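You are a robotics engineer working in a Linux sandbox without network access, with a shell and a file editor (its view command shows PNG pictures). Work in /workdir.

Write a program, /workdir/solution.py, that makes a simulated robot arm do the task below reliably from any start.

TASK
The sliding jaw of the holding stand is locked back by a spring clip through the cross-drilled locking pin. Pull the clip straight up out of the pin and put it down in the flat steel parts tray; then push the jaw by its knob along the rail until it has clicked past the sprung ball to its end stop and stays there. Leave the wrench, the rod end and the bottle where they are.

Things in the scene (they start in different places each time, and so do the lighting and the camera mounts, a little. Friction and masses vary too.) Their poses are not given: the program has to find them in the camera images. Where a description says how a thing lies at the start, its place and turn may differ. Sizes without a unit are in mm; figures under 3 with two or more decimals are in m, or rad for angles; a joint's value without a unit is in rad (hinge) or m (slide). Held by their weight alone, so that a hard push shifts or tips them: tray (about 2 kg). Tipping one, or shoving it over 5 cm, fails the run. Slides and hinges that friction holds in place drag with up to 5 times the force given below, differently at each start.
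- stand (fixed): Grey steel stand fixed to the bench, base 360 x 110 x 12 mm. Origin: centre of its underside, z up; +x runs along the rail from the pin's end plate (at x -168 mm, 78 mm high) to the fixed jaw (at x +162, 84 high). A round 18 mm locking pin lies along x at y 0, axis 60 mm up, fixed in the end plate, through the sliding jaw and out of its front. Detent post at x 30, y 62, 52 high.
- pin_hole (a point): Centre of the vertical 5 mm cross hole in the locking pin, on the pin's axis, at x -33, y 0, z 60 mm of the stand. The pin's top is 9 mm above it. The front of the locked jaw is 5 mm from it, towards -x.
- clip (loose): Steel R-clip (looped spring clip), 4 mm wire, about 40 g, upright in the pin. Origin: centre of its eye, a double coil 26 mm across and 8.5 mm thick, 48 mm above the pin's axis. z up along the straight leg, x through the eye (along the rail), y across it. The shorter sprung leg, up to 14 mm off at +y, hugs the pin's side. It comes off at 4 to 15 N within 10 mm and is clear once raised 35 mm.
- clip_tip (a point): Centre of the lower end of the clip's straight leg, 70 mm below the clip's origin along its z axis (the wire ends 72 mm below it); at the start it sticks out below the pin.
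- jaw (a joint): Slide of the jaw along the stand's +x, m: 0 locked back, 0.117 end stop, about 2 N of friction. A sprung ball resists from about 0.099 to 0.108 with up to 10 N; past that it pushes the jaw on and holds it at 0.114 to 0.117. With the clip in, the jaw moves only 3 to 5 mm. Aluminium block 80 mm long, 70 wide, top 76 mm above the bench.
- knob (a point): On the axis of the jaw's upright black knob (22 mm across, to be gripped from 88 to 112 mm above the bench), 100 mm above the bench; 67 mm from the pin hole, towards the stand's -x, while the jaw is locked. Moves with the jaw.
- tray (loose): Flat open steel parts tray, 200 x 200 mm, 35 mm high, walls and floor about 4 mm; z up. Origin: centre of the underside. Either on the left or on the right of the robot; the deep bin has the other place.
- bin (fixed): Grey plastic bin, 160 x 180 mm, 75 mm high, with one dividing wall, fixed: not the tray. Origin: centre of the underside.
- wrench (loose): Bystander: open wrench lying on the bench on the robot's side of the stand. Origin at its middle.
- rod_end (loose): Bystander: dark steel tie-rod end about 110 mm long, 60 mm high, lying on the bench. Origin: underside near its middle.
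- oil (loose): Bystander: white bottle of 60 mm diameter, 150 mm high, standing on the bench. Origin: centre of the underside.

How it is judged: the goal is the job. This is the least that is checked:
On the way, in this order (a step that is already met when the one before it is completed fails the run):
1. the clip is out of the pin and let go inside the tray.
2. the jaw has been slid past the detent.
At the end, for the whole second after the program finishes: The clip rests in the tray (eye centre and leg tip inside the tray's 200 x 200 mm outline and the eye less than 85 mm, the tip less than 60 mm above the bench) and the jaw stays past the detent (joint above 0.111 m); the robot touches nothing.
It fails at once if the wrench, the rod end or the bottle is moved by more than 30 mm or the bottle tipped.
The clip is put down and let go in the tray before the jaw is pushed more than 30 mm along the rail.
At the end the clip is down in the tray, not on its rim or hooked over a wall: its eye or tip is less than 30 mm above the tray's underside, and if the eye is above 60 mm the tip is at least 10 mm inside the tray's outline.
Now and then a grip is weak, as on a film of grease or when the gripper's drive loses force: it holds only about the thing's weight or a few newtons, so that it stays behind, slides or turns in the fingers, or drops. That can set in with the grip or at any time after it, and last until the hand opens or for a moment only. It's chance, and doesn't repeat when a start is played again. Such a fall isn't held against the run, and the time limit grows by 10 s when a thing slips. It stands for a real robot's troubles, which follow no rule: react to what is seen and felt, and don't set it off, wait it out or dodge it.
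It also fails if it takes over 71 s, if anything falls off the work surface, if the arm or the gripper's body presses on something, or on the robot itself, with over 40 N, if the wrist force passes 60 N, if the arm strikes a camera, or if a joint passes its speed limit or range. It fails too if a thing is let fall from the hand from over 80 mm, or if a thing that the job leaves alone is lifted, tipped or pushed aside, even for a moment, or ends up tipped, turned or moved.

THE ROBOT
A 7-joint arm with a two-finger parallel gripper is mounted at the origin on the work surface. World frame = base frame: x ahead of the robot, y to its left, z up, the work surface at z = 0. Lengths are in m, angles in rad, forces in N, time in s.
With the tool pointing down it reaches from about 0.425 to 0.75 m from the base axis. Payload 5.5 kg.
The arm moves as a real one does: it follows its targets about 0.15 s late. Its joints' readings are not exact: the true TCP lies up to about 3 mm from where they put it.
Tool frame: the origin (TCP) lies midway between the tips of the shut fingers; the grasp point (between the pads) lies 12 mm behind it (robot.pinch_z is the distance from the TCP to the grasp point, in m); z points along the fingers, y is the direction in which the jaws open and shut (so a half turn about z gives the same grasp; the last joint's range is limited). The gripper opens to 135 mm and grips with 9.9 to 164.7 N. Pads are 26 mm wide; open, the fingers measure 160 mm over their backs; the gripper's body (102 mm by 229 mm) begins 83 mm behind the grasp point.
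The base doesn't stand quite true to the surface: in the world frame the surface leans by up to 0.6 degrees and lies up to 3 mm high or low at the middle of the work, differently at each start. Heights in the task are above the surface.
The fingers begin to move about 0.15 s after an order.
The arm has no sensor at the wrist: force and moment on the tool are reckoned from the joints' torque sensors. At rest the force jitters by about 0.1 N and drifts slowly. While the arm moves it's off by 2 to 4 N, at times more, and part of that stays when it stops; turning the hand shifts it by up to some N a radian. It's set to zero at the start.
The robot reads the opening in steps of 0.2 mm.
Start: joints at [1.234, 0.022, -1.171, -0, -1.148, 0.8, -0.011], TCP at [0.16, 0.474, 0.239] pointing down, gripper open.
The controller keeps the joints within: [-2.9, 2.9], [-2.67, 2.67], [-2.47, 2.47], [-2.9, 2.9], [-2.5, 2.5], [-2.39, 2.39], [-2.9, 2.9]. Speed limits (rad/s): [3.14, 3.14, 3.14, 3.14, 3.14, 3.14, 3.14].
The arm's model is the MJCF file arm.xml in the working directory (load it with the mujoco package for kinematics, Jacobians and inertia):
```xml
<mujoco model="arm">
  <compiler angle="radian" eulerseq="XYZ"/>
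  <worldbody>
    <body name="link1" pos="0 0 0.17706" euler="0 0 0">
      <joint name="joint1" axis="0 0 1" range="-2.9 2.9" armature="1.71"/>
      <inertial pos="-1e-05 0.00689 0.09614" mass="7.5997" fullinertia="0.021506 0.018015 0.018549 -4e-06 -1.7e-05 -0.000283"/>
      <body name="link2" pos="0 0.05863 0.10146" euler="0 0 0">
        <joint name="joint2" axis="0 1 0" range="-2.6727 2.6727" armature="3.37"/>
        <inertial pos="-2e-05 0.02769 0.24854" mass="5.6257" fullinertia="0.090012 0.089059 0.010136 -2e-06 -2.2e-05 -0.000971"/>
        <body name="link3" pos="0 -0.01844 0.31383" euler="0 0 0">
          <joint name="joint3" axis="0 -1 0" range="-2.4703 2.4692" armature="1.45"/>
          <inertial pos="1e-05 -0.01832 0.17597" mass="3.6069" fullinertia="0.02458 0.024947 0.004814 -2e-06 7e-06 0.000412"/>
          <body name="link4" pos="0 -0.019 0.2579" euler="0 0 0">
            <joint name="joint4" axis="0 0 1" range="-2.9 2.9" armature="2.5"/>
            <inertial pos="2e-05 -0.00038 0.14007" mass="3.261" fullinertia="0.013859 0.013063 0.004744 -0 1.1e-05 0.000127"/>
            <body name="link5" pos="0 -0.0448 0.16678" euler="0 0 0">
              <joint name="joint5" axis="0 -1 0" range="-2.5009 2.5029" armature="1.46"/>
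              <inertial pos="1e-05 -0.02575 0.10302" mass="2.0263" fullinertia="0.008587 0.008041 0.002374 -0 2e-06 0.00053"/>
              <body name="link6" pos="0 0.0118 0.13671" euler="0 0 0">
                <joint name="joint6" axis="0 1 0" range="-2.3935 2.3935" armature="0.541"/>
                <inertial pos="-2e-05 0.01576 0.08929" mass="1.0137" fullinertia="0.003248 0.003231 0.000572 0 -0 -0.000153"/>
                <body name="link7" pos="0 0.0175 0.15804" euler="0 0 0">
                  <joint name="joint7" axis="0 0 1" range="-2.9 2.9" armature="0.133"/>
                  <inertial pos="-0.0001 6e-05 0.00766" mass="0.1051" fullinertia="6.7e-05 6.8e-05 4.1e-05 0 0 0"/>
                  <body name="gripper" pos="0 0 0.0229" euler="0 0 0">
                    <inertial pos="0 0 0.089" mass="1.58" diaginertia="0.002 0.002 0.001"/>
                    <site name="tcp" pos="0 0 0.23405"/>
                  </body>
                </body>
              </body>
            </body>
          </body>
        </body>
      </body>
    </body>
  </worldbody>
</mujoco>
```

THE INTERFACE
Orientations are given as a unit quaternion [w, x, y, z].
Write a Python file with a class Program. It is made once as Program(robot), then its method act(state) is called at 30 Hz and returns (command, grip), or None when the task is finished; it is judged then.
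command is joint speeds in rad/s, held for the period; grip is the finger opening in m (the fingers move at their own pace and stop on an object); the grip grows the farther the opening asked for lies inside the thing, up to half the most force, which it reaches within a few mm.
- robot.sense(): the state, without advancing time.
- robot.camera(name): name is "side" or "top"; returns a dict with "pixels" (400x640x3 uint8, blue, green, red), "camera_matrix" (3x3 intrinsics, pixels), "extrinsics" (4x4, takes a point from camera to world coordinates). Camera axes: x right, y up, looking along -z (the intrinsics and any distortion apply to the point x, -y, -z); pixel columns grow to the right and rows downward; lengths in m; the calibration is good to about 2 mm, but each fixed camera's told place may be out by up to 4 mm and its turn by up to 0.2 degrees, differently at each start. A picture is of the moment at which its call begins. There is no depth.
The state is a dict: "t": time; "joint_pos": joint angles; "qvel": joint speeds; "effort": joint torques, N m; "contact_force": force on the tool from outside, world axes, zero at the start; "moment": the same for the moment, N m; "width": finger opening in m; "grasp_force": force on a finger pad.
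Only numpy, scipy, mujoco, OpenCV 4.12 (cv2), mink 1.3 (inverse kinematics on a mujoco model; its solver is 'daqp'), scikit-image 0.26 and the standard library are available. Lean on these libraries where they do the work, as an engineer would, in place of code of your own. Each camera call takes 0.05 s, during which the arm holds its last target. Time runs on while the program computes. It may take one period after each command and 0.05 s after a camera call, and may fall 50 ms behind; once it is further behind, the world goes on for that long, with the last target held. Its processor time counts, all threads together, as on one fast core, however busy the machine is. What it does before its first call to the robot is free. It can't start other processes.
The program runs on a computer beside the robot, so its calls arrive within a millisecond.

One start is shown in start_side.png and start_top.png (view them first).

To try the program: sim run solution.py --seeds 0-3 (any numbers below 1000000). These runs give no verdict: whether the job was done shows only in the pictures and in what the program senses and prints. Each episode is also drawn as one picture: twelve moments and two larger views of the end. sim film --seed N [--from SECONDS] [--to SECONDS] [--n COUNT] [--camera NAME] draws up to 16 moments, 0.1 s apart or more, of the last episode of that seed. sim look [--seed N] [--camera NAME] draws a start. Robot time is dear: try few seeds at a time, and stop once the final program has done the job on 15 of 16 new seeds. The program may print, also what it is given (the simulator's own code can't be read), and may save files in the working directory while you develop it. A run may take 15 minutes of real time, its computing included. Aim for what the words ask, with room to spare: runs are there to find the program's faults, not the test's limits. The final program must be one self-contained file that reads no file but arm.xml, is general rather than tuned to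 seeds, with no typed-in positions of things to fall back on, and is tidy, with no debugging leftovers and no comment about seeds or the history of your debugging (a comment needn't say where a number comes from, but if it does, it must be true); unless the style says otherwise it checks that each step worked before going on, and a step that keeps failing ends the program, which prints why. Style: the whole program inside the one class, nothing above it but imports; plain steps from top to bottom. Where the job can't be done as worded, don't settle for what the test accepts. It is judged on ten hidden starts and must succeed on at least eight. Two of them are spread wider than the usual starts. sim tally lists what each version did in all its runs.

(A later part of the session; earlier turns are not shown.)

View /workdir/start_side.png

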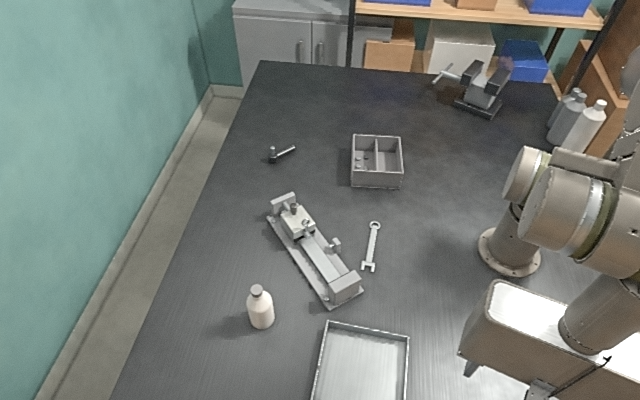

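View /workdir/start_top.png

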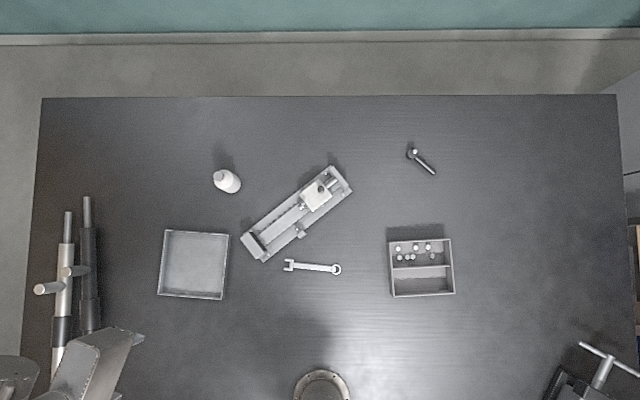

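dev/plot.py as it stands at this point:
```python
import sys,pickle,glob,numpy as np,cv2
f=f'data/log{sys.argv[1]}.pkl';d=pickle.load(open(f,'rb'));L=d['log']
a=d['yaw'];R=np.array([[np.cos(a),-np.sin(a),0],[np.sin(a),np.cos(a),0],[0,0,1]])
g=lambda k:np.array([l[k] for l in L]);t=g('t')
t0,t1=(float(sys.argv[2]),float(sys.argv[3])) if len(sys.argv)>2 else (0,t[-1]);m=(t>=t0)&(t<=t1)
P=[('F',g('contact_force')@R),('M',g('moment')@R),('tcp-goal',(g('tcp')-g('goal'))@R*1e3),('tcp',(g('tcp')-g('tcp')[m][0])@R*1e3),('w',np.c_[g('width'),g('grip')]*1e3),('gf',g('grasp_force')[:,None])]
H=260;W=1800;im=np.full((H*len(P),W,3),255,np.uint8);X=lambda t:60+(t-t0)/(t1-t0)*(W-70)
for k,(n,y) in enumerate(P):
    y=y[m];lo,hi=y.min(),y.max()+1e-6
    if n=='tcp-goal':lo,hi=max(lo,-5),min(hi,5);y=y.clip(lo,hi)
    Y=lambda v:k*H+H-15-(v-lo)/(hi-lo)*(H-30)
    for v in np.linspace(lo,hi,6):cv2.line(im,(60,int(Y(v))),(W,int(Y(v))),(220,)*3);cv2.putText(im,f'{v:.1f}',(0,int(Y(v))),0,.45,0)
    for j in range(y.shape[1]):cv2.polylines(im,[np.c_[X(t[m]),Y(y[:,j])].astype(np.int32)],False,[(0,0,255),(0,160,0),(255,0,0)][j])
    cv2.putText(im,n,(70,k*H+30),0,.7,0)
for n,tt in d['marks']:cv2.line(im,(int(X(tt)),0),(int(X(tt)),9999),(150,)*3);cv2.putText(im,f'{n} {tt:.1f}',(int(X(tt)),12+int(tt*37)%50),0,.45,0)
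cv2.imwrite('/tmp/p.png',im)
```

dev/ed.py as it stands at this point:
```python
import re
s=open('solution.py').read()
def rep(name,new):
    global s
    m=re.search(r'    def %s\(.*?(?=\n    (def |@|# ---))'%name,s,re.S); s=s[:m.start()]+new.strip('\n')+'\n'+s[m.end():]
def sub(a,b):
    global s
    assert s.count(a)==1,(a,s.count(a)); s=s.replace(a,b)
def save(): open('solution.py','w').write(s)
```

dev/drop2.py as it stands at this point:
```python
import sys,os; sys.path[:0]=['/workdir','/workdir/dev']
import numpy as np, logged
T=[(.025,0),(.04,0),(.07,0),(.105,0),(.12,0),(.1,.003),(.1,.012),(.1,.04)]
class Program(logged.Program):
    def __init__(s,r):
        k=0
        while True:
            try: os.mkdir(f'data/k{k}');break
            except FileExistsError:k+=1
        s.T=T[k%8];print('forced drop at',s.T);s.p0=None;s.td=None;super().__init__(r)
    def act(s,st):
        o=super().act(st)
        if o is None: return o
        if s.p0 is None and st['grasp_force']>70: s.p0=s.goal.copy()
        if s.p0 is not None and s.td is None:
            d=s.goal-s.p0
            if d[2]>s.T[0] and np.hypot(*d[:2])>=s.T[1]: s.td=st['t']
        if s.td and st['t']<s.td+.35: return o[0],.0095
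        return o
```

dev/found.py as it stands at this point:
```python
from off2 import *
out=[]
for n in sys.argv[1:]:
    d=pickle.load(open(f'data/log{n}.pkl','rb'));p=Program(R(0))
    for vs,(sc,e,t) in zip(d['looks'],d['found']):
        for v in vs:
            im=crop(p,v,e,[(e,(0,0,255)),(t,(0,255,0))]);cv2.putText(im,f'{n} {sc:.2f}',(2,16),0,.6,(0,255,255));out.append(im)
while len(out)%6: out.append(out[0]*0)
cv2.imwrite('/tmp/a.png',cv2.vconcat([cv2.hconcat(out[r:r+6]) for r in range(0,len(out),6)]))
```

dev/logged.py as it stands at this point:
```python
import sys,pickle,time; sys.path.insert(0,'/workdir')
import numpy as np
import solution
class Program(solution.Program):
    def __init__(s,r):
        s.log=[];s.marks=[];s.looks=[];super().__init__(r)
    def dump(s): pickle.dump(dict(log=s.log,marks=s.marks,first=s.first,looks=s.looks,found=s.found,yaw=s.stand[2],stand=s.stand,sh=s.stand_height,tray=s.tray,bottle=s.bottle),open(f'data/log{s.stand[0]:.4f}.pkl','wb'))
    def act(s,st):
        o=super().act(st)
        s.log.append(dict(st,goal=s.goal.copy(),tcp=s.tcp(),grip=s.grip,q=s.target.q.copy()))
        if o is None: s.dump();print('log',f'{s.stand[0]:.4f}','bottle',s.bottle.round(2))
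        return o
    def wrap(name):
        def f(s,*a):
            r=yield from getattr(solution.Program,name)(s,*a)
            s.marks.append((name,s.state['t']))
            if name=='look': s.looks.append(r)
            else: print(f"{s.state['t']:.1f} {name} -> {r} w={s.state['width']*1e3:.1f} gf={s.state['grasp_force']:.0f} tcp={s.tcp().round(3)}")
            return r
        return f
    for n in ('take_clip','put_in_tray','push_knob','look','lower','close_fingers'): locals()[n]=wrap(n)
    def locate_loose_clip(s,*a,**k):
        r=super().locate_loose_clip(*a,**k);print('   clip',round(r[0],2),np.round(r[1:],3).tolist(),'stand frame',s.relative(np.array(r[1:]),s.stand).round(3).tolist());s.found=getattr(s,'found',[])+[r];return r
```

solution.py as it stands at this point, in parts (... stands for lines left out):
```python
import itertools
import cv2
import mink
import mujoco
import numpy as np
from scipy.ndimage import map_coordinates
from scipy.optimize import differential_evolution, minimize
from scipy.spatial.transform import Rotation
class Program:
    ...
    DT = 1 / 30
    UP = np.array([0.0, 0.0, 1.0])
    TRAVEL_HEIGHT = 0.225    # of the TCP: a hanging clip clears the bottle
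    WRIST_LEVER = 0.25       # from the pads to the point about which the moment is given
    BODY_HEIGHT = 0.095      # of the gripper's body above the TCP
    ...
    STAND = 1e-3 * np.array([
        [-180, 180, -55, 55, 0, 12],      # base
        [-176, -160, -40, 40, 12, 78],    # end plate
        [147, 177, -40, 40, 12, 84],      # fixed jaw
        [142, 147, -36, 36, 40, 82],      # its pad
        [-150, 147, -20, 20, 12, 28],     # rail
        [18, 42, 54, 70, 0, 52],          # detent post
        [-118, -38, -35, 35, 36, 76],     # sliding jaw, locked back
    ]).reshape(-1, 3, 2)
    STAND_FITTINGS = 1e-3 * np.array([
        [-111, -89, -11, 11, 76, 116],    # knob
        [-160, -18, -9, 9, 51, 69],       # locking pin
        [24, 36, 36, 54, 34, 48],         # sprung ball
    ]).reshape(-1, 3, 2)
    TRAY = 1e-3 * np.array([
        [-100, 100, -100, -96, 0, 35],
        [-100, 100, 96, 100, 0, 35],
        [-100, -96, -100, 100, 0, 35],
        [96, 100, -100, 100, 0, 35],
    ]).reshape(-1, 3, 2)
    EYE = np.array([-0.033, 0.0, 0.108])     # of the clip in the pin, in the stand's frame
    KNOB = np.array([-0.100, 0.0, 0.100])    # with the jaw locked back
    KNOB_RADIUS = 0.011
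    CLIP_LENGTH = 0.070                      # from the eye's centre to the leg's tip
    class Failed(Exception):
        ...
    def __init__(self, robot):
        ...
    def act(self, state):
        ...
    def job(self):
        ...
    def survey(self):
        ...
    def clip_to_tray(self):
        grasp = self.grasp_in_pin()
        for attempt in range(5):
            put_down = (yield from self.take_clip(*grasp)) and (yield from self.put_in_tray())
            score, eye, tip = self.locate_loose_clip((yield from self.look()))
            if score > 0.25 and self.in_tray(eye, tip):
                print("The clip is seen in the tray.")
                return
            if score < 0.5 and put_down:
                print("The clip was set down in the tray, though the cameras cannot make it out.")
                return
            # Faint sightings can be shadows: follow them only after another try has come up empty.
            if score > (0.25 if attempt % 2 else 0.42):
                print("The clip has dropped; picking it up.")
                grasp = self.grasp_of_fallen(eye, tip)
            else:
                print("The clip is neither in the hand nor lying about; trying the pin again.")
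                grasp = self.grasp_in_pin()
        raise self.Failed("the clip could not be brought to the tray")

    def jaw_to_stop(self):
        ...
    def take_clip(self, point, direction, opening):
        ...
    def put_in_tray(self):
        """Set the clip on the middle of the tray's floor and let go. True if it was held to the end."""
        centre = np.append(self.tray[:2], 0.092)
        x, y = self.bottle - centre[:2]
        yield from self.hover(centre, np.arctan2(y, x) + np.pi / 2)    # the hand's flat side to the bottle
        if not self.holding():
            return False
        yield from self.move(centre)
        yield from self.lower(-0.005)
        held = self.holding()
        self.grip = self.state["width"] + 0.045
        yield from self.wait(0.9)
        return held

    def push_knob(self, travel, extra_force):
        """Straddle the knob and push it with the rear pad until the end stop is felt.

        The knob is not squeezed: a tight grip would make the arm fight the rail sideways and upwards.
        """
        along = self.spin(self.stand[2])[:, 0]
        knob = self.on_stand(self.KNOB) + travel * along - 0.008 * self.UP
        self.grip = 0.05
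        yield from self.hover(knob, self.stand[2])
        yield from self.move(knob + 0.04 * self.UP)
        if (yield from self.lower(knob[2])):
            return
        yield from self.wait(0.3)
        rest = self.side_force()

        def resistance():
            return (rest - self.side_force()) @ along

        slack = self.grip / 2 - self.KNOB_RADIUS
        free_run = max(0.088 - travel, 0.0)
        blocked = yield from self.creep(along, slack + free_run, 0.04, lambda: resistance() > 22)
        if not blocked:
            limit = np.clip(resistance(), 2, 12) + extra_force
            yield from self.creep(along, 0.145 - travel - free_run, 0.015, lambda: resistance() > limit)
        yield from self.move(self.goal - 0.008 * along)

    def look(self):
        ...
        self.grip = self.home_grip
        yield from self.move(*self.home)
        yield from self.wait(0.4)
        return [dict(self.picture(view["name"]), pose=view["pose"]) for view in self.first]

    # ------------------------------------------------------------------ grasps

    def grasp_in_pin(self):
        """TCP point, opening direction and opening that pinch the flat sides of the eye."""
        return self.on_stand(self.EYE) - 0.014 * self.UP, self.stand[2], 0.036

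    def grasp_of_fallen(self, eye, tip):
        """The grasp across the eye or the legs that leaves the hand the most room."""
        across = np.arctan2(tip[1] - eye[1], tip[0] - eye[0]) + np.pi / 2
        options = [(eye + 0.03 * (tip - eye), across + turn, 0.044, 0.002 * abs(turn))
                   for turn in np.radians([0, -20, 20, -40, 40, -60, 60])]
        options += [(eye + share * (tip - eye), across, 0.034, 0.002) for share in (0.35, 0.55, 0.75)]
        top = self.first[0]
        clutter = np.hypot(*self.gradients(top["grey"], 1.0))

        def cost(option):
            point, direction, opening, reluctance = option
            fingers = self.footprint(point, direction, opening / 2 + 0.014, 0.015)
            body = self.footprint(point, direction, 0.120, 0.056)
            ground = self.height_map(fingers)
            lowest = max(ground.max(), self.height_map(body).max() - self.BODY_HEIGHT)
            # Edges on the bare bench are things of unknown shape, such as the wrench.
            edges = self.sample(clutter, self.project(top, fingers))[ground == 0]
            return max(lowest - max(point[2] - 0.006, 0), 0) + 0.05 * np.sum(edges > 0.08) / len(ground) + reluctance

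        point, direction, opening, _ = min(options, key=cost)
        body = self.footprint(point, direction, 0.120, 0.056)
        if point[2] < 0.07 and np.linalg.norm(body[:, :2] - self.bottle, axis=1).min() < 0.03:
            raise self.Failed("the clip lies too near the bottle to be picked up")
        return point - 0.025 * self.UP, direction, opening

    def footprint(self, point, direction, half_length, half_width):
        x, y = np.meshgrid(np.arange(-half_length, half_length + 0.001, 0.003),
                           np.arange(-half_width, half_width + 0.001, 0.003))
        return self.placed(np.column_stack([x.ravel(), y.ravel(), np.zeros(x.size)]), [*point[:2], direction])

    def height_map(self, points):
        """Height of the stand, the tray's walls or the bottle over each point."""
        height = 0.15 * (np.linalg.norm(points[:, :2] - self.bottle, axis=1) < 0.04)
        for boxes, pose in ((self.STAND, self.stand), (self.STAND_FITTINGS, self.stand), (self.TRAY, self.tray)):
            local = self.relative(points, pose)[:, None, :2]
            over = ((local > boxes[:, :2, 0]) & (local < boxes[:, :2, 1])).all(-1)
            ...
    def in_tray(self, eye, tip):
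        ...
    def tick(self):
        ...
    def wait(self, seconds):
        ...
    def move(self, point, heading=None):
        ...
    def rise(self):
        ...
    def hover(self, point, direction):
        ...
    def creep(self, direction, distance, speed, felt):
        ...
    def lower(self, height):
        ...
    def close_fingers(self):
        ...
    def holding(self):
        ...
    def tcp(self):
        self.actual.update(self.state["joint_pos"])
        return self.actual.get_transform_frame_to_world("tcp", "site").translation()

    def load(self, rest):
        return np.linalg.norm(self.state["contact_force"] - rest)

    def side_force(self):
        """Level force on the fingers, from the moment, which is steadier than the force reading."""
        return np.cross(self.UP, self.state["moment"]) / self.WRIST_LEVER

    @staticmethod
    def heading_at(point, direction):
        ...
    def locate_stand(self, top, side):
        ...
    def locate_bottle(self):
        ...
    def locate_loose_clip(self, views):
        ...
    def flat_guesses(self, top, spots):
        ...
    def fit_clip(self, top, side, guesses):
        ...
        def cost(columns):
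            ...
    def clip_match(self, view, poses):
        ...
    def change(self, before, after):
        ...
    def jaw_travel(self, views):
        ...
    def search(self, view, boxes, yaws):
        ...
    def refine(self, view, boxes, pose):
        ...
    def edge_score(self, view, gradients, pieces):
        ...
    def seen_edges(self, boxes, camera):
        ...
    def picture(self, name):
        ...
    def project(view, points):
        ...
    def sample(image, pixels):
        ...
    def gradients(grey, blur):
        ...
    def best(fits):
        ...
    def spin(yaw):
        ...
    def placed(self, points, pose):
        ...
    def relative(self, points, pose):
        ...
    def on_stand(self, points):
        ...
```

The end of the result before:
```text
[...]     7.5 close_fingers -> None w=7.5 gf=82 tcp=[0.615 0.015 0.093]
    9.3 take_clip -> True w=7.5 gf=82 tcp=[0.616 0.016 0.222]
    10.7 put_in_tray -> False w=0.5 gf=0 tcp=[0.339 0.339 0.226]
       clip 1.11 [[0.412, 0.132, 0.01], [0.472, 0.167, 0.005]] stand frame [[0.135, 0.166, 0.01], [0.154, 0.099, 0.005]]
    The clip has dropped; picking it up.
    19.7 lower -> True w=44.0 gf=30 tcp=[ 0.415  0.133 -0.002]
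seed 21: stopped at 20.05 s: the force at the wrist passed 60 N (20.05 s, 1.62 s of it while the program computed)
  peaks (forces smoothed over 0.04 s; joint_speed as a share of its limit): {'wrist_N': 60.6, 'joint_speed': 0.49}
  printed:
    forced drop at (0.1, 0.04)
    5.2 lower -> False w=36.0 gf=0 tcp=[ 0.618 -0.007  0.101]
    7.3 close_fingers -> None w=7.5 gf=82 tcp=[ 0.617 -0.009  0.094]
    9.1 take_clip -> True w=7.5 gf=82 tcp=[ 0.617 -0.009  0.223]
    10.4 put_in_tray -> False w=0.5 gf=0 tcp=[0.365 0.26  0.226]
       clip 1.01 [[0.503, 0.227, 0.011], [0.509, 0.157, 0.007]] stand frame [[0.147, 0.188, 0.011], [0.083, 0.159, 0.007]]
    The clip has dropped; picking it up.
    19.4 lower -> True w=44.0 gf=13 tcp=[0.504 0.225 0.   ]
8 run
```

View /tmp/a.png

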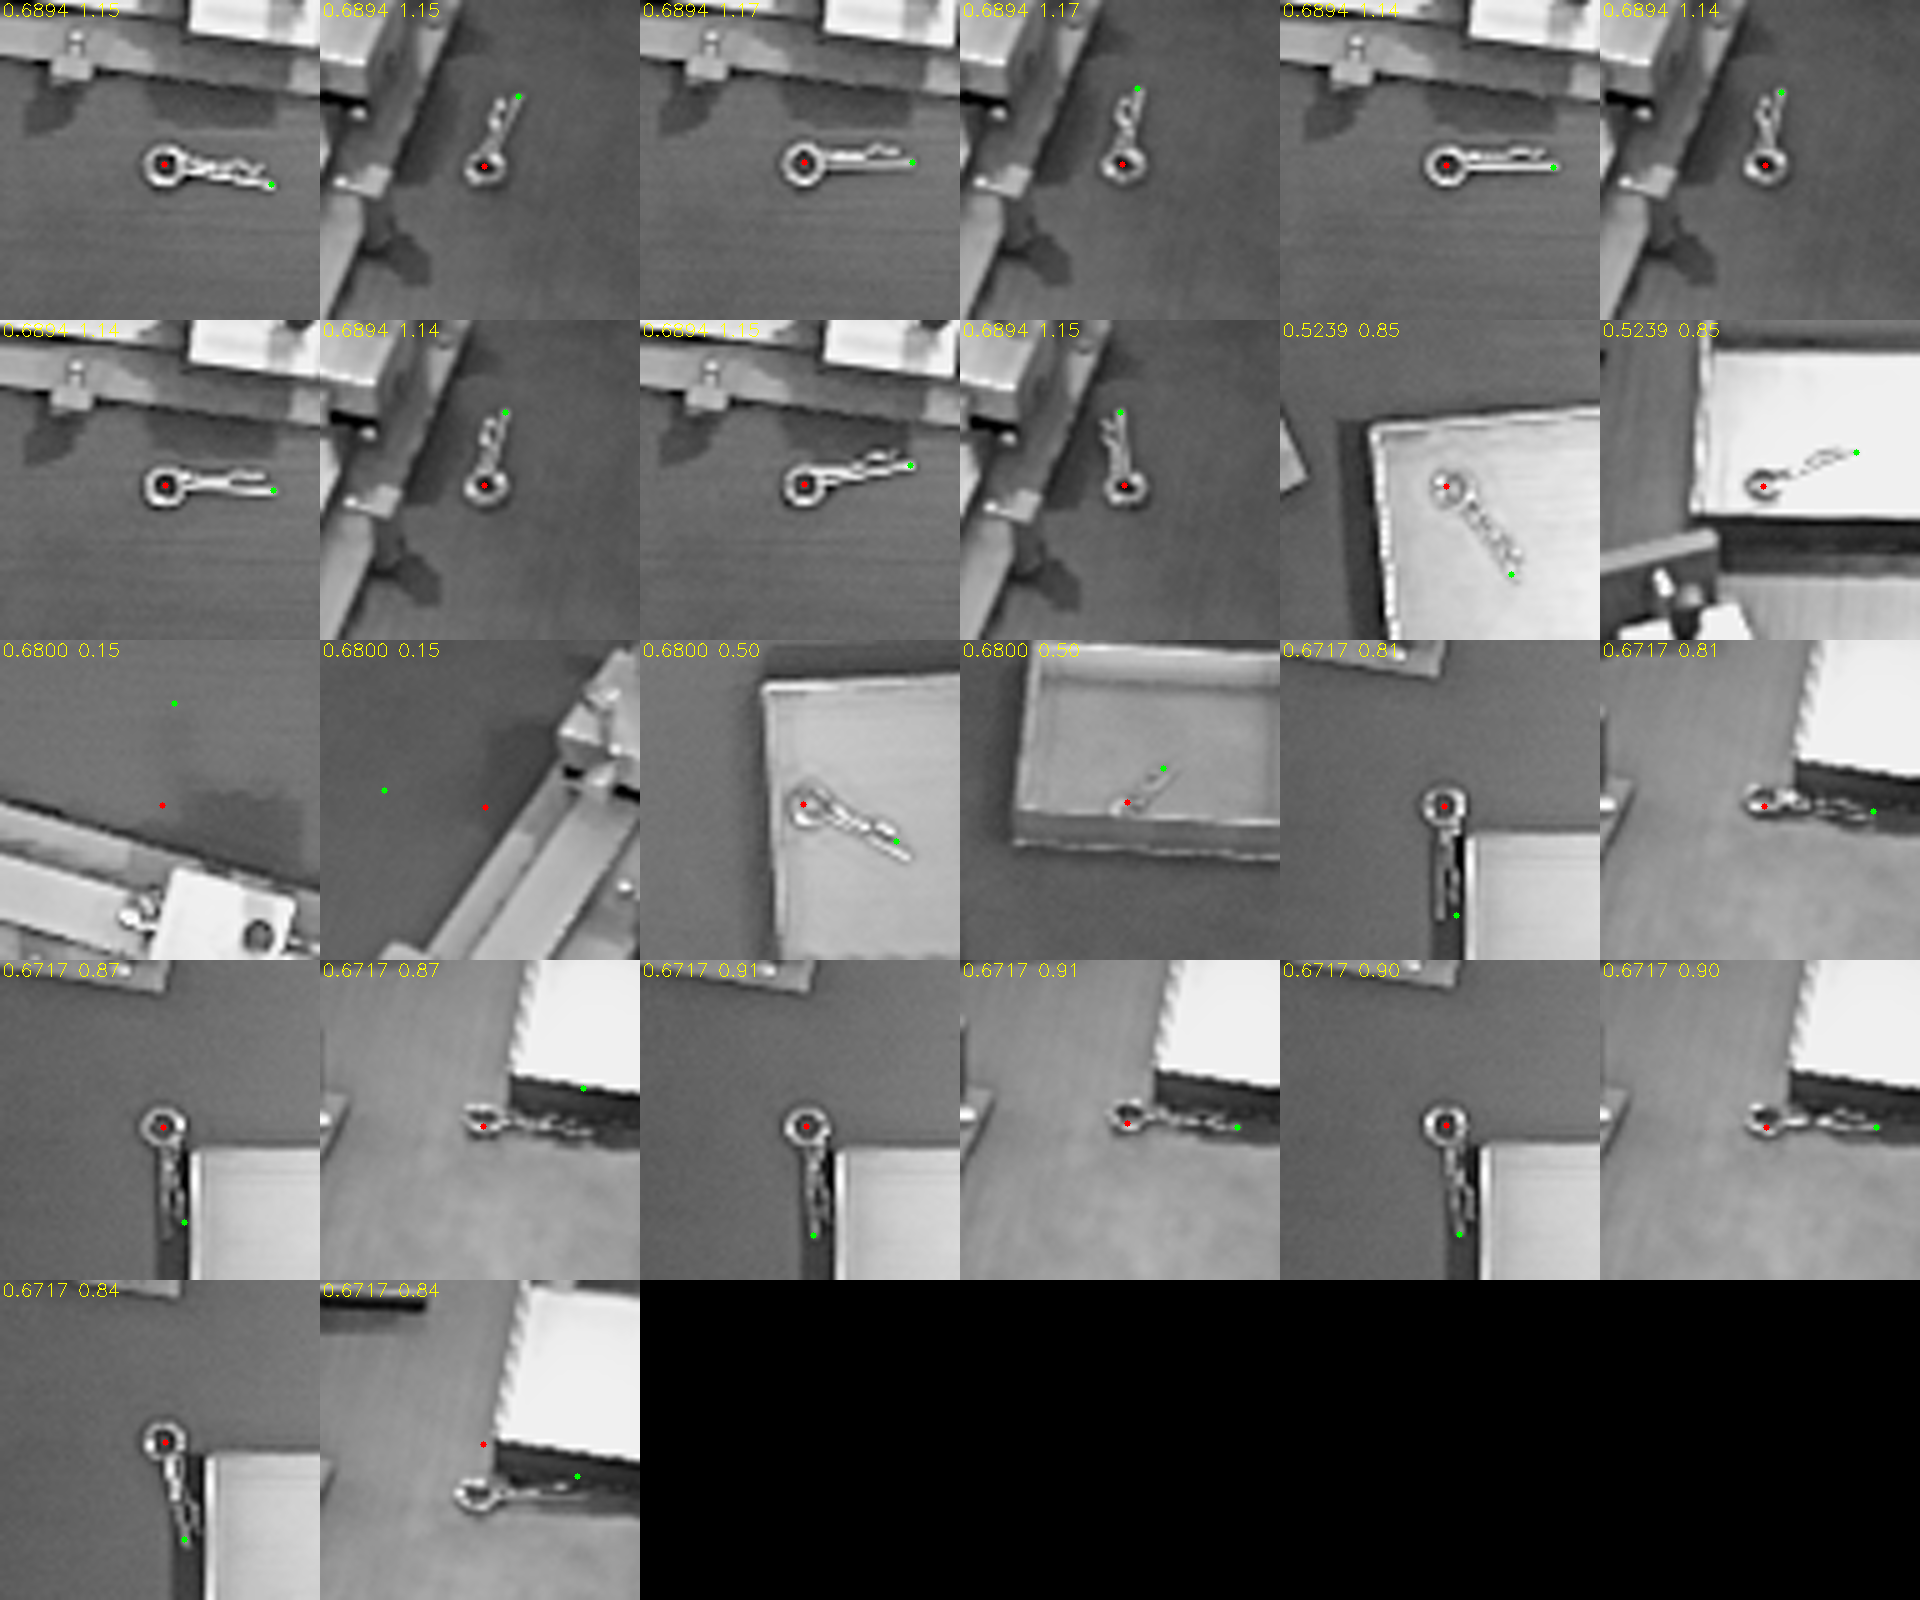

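```bash
cd /workdir; python dev/plot.py 0.6894 20.5 24; python - <<'E'
import pickle,numpy as np
for n,a,b in (('0.6894',20.9,23.2),('0.6717',20.6,21.8)):
  for l in pickle.load(open(f'data/log{n}.pkl','rb'))['log'][::2]:
    if a<l['t']<b: print(round(l['t'],2),l['contact_force'].round(1),(l['tcp'][2]*1e3).round(2),(l['goal'][2]*1e3).round(2),round(l['width']*1e3,1),round(l['grasp_force']))
E
```

```text
20.92 [-1.   2.8  0.1] 6.66 -0.1 44.0 0
20.98 [-0.4  2.8  0. ] 4.33 -2.43 44.0 0
21.05 [-0.3  2.2  0.6] 1.99 -4.76 44.0 0
21.12 [-0.4  2.7  0.8] -0.35 -7.09 44.0 0
21.18 [-10.5   4.9  39.9] -1.06 -0.99 44.0 20
21.25 [-10.4   5.3  36.8] -1.05 -0.99 44.0 18
21.32 [-10.4   5.3  37.5] -1.05 -0.99 44.0 18
21.38 [-10.5   5.3  37.8] -1.05 -0.99 44.0 19
21.45 [-10.4   5.3  37.9] -1.05 -0.99 44.0 19
21.52 [-10.4   5.3  37.9] -1.04 -0.99 44.0 19
21.58 [-10.5   5.4  37.9] -1.05 -0.99 44.0 19
21.65 [-11.1   1.2  37.1] -1.04 -0.99 43.4 18
21.72 [-7.9 -2.  34.3] -1.04 -0.99 41.7 17
21.78 [-8.2 -1.4 35. ] -1.04 -0.99 39.8 17
21.85 [-7.9 -1.6 34.8] -1.04 -0.99 37.8 17
21.92 [-7.4 -1.7 34.3] -1.04 -0.99 35.7 17
21.98 [-6.9 -1.7 33.9] -1.03 -0.99 33.7 17
22.05 [-6.7 -1.7 33.4] -1.04 -0.99 31.7 16
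22.12 [-6.4 -1.8 33.1] -1.03 -0.99 29.8 16
22.18 [-6.1 -1.8 32.7] -1.03 -0.99 27.8 16
22.25 [-5.8 -1.9 32.4] -1.03 -0.99 25.7 16
22.32 [-5.4 -1.5 32.3] -1.03 -0.99 24.2 57
22.38 [-5.3 -1.1 32.6] -1.03 -0.99 23.7 84
22.45 [-5.3 -0.9 32.5] -1.03 -0.99 23.7 84
22.52 [-5.2 -0.7 32.5] -1.03 -0.99 23.7 84
22.58 [-5.3 -0.7 32.4] -1.03 -0.99 23.7 84
22.65 [-5.3 -0.7 32.4] -1.03 -0.99 23.7 84
22.72 [-5.2 -0.8 32.5] -1.03 1.36 23.7 84
22.78 [-5.3 -0.8 32.5] -1.03 3.72 23.7 84
22.85 [-5.3 -0.7 32.4] -1.03 6.07 23.7 84
22.92 [-5.2 -0.7 32.5] -1.03 8.42 23.7 84
22.98 [-6.3 -0.3 19.5] -0.99 10.77 23.6 84
23.05 [-0.1  1.8  0.6] -0.89 -0.89 23.6 82
23.12 [-0.   2.6  1.8] -0.54 -0.89 23.6 82
23.18 [-0.2  2.   0.5] -0.6 -0.89 23.6 82
20.66 [ 2.3  1.8 -2.5] 2.77 -3.96 44.0 0
20.73 [ 2.3  1.6 -2.5] 0.44 -6.3 44.0 0
20.79 [3.  1.4 0.7] -1.89 -8.63 44.0 2
20.86 [-8.   4.5 46.4] -2.02 -2.0 44.0 24
20.93 [-8.4  4.5 50.9] -2.03 -2.0 44.0 26
20.99 [-8.5  4.4 51.3] -2.03 -2.0 44.0 27
21.06 [-8.4  4.4 51.3] -2.03 -2.0 44.0 27
21.12 [-8.4  4.5 51.4] -2.03 -2.0 44.0 27
21.19 [-8.5  4.4 51.3] -2.03 -2.0 44.0 27
21.26 [-8.4  4.5 51.3] -2.03 -2.0 44.0 27
21.32 [-10.6  14.   56.6] -2.04 -2.0 43.4 29
21.39 [-8.  15.1 54. ] -2.03 -2.0 41.8 28
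21.46 [-6.5 15.9 53.1] -2.04 -2.0 39.9 27
21.52 [-6.1 16.1 52.6] -2.04 -2.0 38.8 27
21.59 [-6.  16.1 52.5] -2.04 -2.0 38.7 27
21.66 [-5.9 16.1 52.5] -2.03 -2.0 38.5 27
21.73 [-5.9 16.2 52.5] -2.03 -2.0 38.5 27
21.79 [-5.9 16.2 52.5] -2.03 -2.0 38.5 27
```

```bash
cd /workdir; cat > /tmp/e.py <<'E'
import sys; sys.path.insert(0,'dev')
from ed import *
rep('lower','''
    def lower(self, height, speed=0.015):
        """Go slowly down to `height`. On touching something, take the load off it again and return True."""
        yield from self.wait(0.3)
        rest = self.state["contact_force"][2]

        def support():
            return self.state["contact_force"][2] - rest

        if not (yield from self.creep(-self.UP, self.goal[2] - height, speed, lambda: support() > 7)):
            return False
        yield from self.wait(0.1)
        yield from self.creep(self.UP, 0.012, 0.012, lambda: support() < 4)
        return True
''')
rep('take_clip','''
    def take_clip(self, point, direction, opening, clear_height):
        """Grip the clip and draw it straight up. True if it is in the fingers afterwards."""
        self.grip = opening
        yield from self.hover(point, direction)
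        yield from self.move(np.append(point[:2], clear_height))
        yield from self.lower(point[2])
        yield from self.close_fingers()
        rest = self.state["contact_force"][2]

        def stuck():
            return rest - self.state["contact_force"][2] > 24

        if not self.holding() or (yield from self.creep(self.UP, 0.04, 0.025, stuck)) or not self.holding():
            self.grip = opening
            yield from self.wait(0.5)
            return False
        yield from self.rise()
        return self.holding()
''')
sub("np.append(self.tray[:2], 0.092)","np.append(self.tray[:2], 0.1)")
sub("        yield from self.lower(-0.005)\n","        if not (yield from self.lower(0.03, speed=0.025)):\n            yield from self.lower(-0.008)\n")
sub("yield from self.move(knob + 0.04 * self.UP)\n        if (yield from self.lower(knob[2])):","yield from self.move(knob + 0.035 * self.UP)\n        if (yield from self.lower(knob[2], speed=0.02)):")
rep('grasp_in_pin','''
    def grasp_in_pin(self):
        """A pinch on the flat sides of the eye: TCP point, opening direction, opening, and a height clear of it."""
        eye = self.on_stand(self.EYE)
        return eye - 0.014 * self.UP, self.stand[2], 0.04, eye[2] + 0.022
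''')
rep('grasp_of_fallen','''
    def grasp_of_fallen(self, eye, tip):
        """The grasp across the eye or the legs that leaves the hand the most room."""
        across = np.arctan2(tip[1] - eye[1], tip[0] - eye[0]) + np.pi / 2
        options = [(eye + 0.03 * (tip - eye), across + turn, 0.044, 0.002 * abs(turn))
                   for turn in np.radians([0, -20, 20, -40, 40, -60, 60])]
        options += [(eye + share * (tip - eye), across, 0.034, 0.002) for share in (0.35, 0.55, 0.75)]
        top = self.first[0]
        edges = np.hypot(*self.gradients(top["grey"], 1.0))

        def room(point, direction, opening, margin):
            """The lowest the TCP can go here, and how much of the bench under the fingers holds unknown things."""
            fingers = self.footprint(point, direction, opening / 2 + 0.012 + margin, 0.013 + margin)
            body = self.footprint(point, direction, 0.115 + margin, 0.051 + margin)
            ground = self.height_map(fingers)
            clutter = np.mean((self.sample(edges, self.project(top, fingers)) > 0.08) & (ground == 0))
            return max(ground.max(), self.height_map(body).max() - self.BODY_HEIGHT), clutter

        def cost(option):
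            point, direction, opening, reluctance = option
            lowest, clutter = room(point, direction, opening, margin=0.003)
            return max(lowest - max(point[2] - 0.008, 0), 0) + 0.05 * clutter + reluctance

        point, direction, opening, _ = min(options, key=cost)
        body = self.footprint(point, direction, 0.115, 0.051)
        if np.linalg.norm(body[:, :2] - self.bottle, axis=1).min() < 0.04:
            raise self.Failed("the clip lies too near the bottle to be picked up")
        lowest, clutter = room(point, direction, opening, margin=0.01)
        clear_height = max(lowest, point[2], 0.06 if clutter > 0.05 else 0) + 0.018
        return point - 0.035 * self.UP, direction, opening, clear_height
''')
rep('load','')
s_=None
import ed
ed.s=ed.s.replace("\n\n\n    def side_force","\n\n    def side_force")
save()
E
python /tmp/e.py; grep -n -B3 "def side_force" solution.py; rmdir data/k*; sed -i 's/^T=.*/T=[(.04,0),(.07,0),(.105,0),(.1,.003),(.1,.012),(.055,0),(.09,0),(.1,.04)]/' dev/drop2.py; sed -i "s/def f(s,\*a):/def f(s,*a,**k):/; s/name)(s,\*a)/name)(s,*a,**k)/" dev/logged.py
sim run dev/drop2.py --seeds 14-17 | grep -v drawn | tee /tmp/o; python dev/found.py $(awk '$1=="log"{print $2}' /tmp/o)
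```

View /tmp/a.png

```text
328-        return self.actual.get_transform_frame_to_world("tcp", "site").translation()
329-
330-
331:    def side_force(self):
seed 14: ran (56.1 s, 2.17 s of it while the program computed)
  peaks (forces smoothed over 0.04 s; joint_speed as a share of its limit): {'wrist_N': 27.56, 'joint_speed': 0.54}
  printed:
    forced drop at (0.105, 0)
    6.6 lower -> False w=39.9 gf=0 tcp=[ 0.687 -0.114  0.098]
    8.9 close_fingers -> None w=7.5 gf=82 tcp=[ 0.686 -0.116  0.095]
    11.1 take_clip -> True w=9.4 gf=0 tcp=[ 0.684 -0.116  0.222]
    12.6 put_in_tray -> False w=0.5 gf=0 tcp=[ 0.353 -0.304  0.226]
       clip 1.22 [[0.489, -0.099, 0.008], [0.523, -0.037, 0.008]] stand frame [[-0.038, 0.198, 0.008], [0.026, 0.17, 0.008]]
    The clip has dropped; picking it up.
    22.0 lower -> True w=44.0 gf=0 tcp=[ 0.491 -0.097 -0.001]
    23.6 close_fingers -> None w=23.4 gf=82 tcp=[ 0.491 -0.097 -0.001]
    26.1 take_clip -> True w=23.4 gf=82 tcp=[ 0.491 -0.097  0.221]
    32.8 lower -> False w=23.4 gf=82 tcp=[ 0.348 -0.305  0.034]
    35.8 lower -> True w=23.4 gf=82 tcp=[ 0.348 -0.306  0.003]
    36.7 put_in_tray -> True w=68.3 gf=0 tcp=[ 0.348 -0.306  0.004]
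       clip 0.6 [[0.344, -0.298, 0.005], [0.304, -0.355, 0.003]] stand frame [[-0.252, 0.32, 0.005], [-0.313, 0.355, 0.003]]
    The clip is seen in the tray.
    45.9 lower -> False w=50.1 gf=0 tcp=[ 0.679 -0.181  0.097]
    51.4 push_knob -> None w=50.1 gf=0 tcp=[ 0.694 -0.054  0.09 ]
    The jaw is seen at 118 mm.
    log 0.6894 bottle [0.64 0.33]
seed 15: ran (70.83 s, 4.1 s of it while the program computed)
  peaks (forces smoothed over 0.04 s; joint_speed as a share of its limit): {'wrist_N': 14.9, 'joint_speed': 0.54}
  printed:
    forced drop at (0.1, 0.003)
    6.5 lower -> False w=39.9 gf=0 tcp=[ 0.538 -0.035  0.096]
    8.4 close_fingers -> None w=7.3 gf=82 tcp=[ 0.538 -0.035  0.094]
    10.7 take_clip -> True w=7.3 gf=82 tcp=[ 0.538 -0.035  0.22 ]
    12.1 put_in_tray -> False w=0.5 gf=0 tcp=[ 0.352 -0.395  0.225]
       clip 0.6 [[0.629, 0.02, 0.006], [0.587, -0.036, 0.004]] stand frame [[0.066, -0.041, 0.006], [-0.004, -0.04, 0.004]]
    The clip has dropped; picking it up.
    21.1 lower -> True w=44.0 gf=0 tcp=[0.628 0.018 0.027]
    23.1 close_fingers -> None w=0.5 gf=0 tcp=[0.628 0.018 0.027]
    23.6 take_clip -> False w=43.5 gf=0 tcp=[0.628 0.018 0.027]
       clip 0.6 [[0.627, 0.019, 0.009], [0.586, -0.037, 0.003]] stand frame [[0.065, -0.04, 0.009], [-0.005, -0.041, 0.003]]
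    The clip has dropped; picking it up.
    35.0 lower -> True w=44.0 gf=0 tcp=[0.627 0.018 0.027]
    37.1 close_fingers -> None w=0.5 gf=0 tcp=[0.626 0.018 0.027]
    37.6 take_clip -> False w=43.5 gf=0 tcp=[0.626 0.018 0.027]
       clip 0.61 [[0.628, 0.02, 0.005], [0.587, -0.037, 0.004]] stand frame [[0.065, -0.04, 0.005], [-0.005, -0.041, 0.004]]
    The clip has dropped; picking it up.
    49.0 lower -> True w=44.0 gf=0 tcp=[0.627 0.018 0.027]
    51.0 close_fingers -> None w=0.5 gf=0 tcp=[0.627 0.017 0.027]
    51.5 take_clip -> False w=43.5 gf=0 tcp=[0.627 0.017 0.027]
       clip 0.6 [[0.628, 0.019, 0.009], [0.586, -0.037, 0.004]] stand frame [[0.065, -0.04, 0.009], [-0.005, -0.041, 0.004]]
    The clip has dropped; picking it up.
    62.9 lower -> True w=44.0 gf=0 tcp=[0.627 0.018 0.027]
    65.0 close_fingers -> None w=0.5 gf=0 tcp=[0.626 0.017 0.027]
    65.5 take_clip -> False w=43.5 gf=0 tcp=[0.626 0.017 0.027]
       clip 0.61 [[0.629, 0.02, 0.005], [0.587, -0.036, 0.004]] stand frame [[0.066, -0.041, 0.005], [-0.004, -0.04, 0.004]]
    The clip has dropped; picking it up.
    Stopped at 68.6 s: the clip could not be brought to the tray.
    log 0.5567 bottle [0.72 0.27]
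seed 16: ran (53.87 s, 2.17 s of it while the program computed)
  peaks (forces smoothed over 0.04 s; joint_speed as a share of its limit): {'wrist_N': 27.1, 'joint_speed': 0.53}
  printed:
    forced drop at (0.07, 0)
    6.3 lower -> False w=39.9 gf=0 tcp=[0.537 0.073 0.097]
    9.0 close_fingers -> None w=7.5 gf=82 tcp=[0.535 0.079 0.092]
    11.3 take_clip -> True w=9.5 gf=0 tcp=[0.536 0.081 0.22 ]
    13.1 put_in_tray -> False w=0.5 gf=0 tcp=[ 0.483 -0.222  0.225]
       clip 0.97 [[0.427, 0.079, 0.003], [0.495, 0.079, 0.015]] stand frame [[0.015, 0.099, 0.003], [-0.011, 0.036, 0.015]]
    The clip has dropped; picking it up.
    21.5 lower -> True w=44.0 gf=1 tcp=[0.429 0.078 0.002]
    23.1 close_fingers -> None w=24.3 gf=24 tcp=[0.429 0.078 0.002]
    25.6 take_clip -> True w=23.6 gf=82 tcp=[0.43  0.079 0.221]
    31.3 lower -> False w=23.6 gf=82 tcp=[ 0.482 -0.227  0.034]
    34.2 lower -> True w=23.6 gf=82 tcp=[ 0.483 -0.228  0.007]
    35.1 put_in_tray -> True w=68.5 gf=0 tcp=[ 0.482 -0.228  0.008]
       clip 0.9 [[0.482, -0.23, 0.013], [0.443, -0.287, 0.011]] stand frame [[-0.29, 0.169, 0.013], [-0.328, 0.228, 0.011]]
    The clip is seen in the tray.
    43.9 lower -> False w=50.1 gf=0 tcp=[0.564 0.011 0.096]
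    49.5 push_knob -> None w=50.1 gf=0 tcp=[0.51  0.138 0.092]
    The jaw is seen at 118 mm.
    log 0.5239 bottle [0.66 0.3 ]
seed 17: ran (52.32 s, 2.22 s of it while the program computed)
  peaks (forces smoothed over 0.04 s; joint_speed as a share of its limit): {'wrist_N': 21.83, 'joint_speed': 0.53}
  printed:
    forced drop at (0.04, 0)
    6.4 lower -> False w=39.9 gf=0 tcp=[ 0.573 -0.016  0.097]
    8.4 close_fingers -> None w=7.5 gf=82 tcp=[ 0.573 -0.018  0.095]
    10.7 take_clip -> False w=0.5 gf=0 tcp=[ 0.574 -0.017  0.221]
       clip 0.8 [[0.406, -0.049, 0.009], [0.47, -0.024, 0.022]] stand frame [[-0.05, 0.169, 0.009], [-0.031, 0.103, 0.022]]
    The clip has dropped; picking it up.
    19.6 lower -> True w=44.0 gf=2 tcp=[ 0.408 -0.049  0.   ]
    21.7 close_fingers -> None w=7.5 gf=82 tcp=[ 0.408 -0.049  0.   ]
    24.2 take_clip -> True w=7.5 gf=82 tcp=[ 0.409 -0.049  0.221]
    29.9 lower -> False w=7.5 gf=82 tcp=[ 0.42  -0.411  0.034]
    32.7 lower -> True w=7.5 gf=82 tcp=[ 0.422 -0.413  0.009]
    33.6 put_in_tray -> True w=52.4 gf=0 tcp=[ 0.421 -0.411  0.009]
       clip 0.6 [[0.428, -0.406, 0.021], [0.391, -0.462, 0.0]] stand frame [[-0.407, 0.182, 0.021], [-0.459, 0.225, 0.0]]
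    The clip is seen in the tray.
    42.8 lower -> False w=50.1 gf=0 tcp=[ 0.58  -0.083  0.096]
    47.8 push_knob -> None w=50.1 gf=0 tcp=[0.567 0.044 0.093]
    The jaw is seen at 116 mm.
    log 0.5692 bottle [0.67 0.29]
4 run
```

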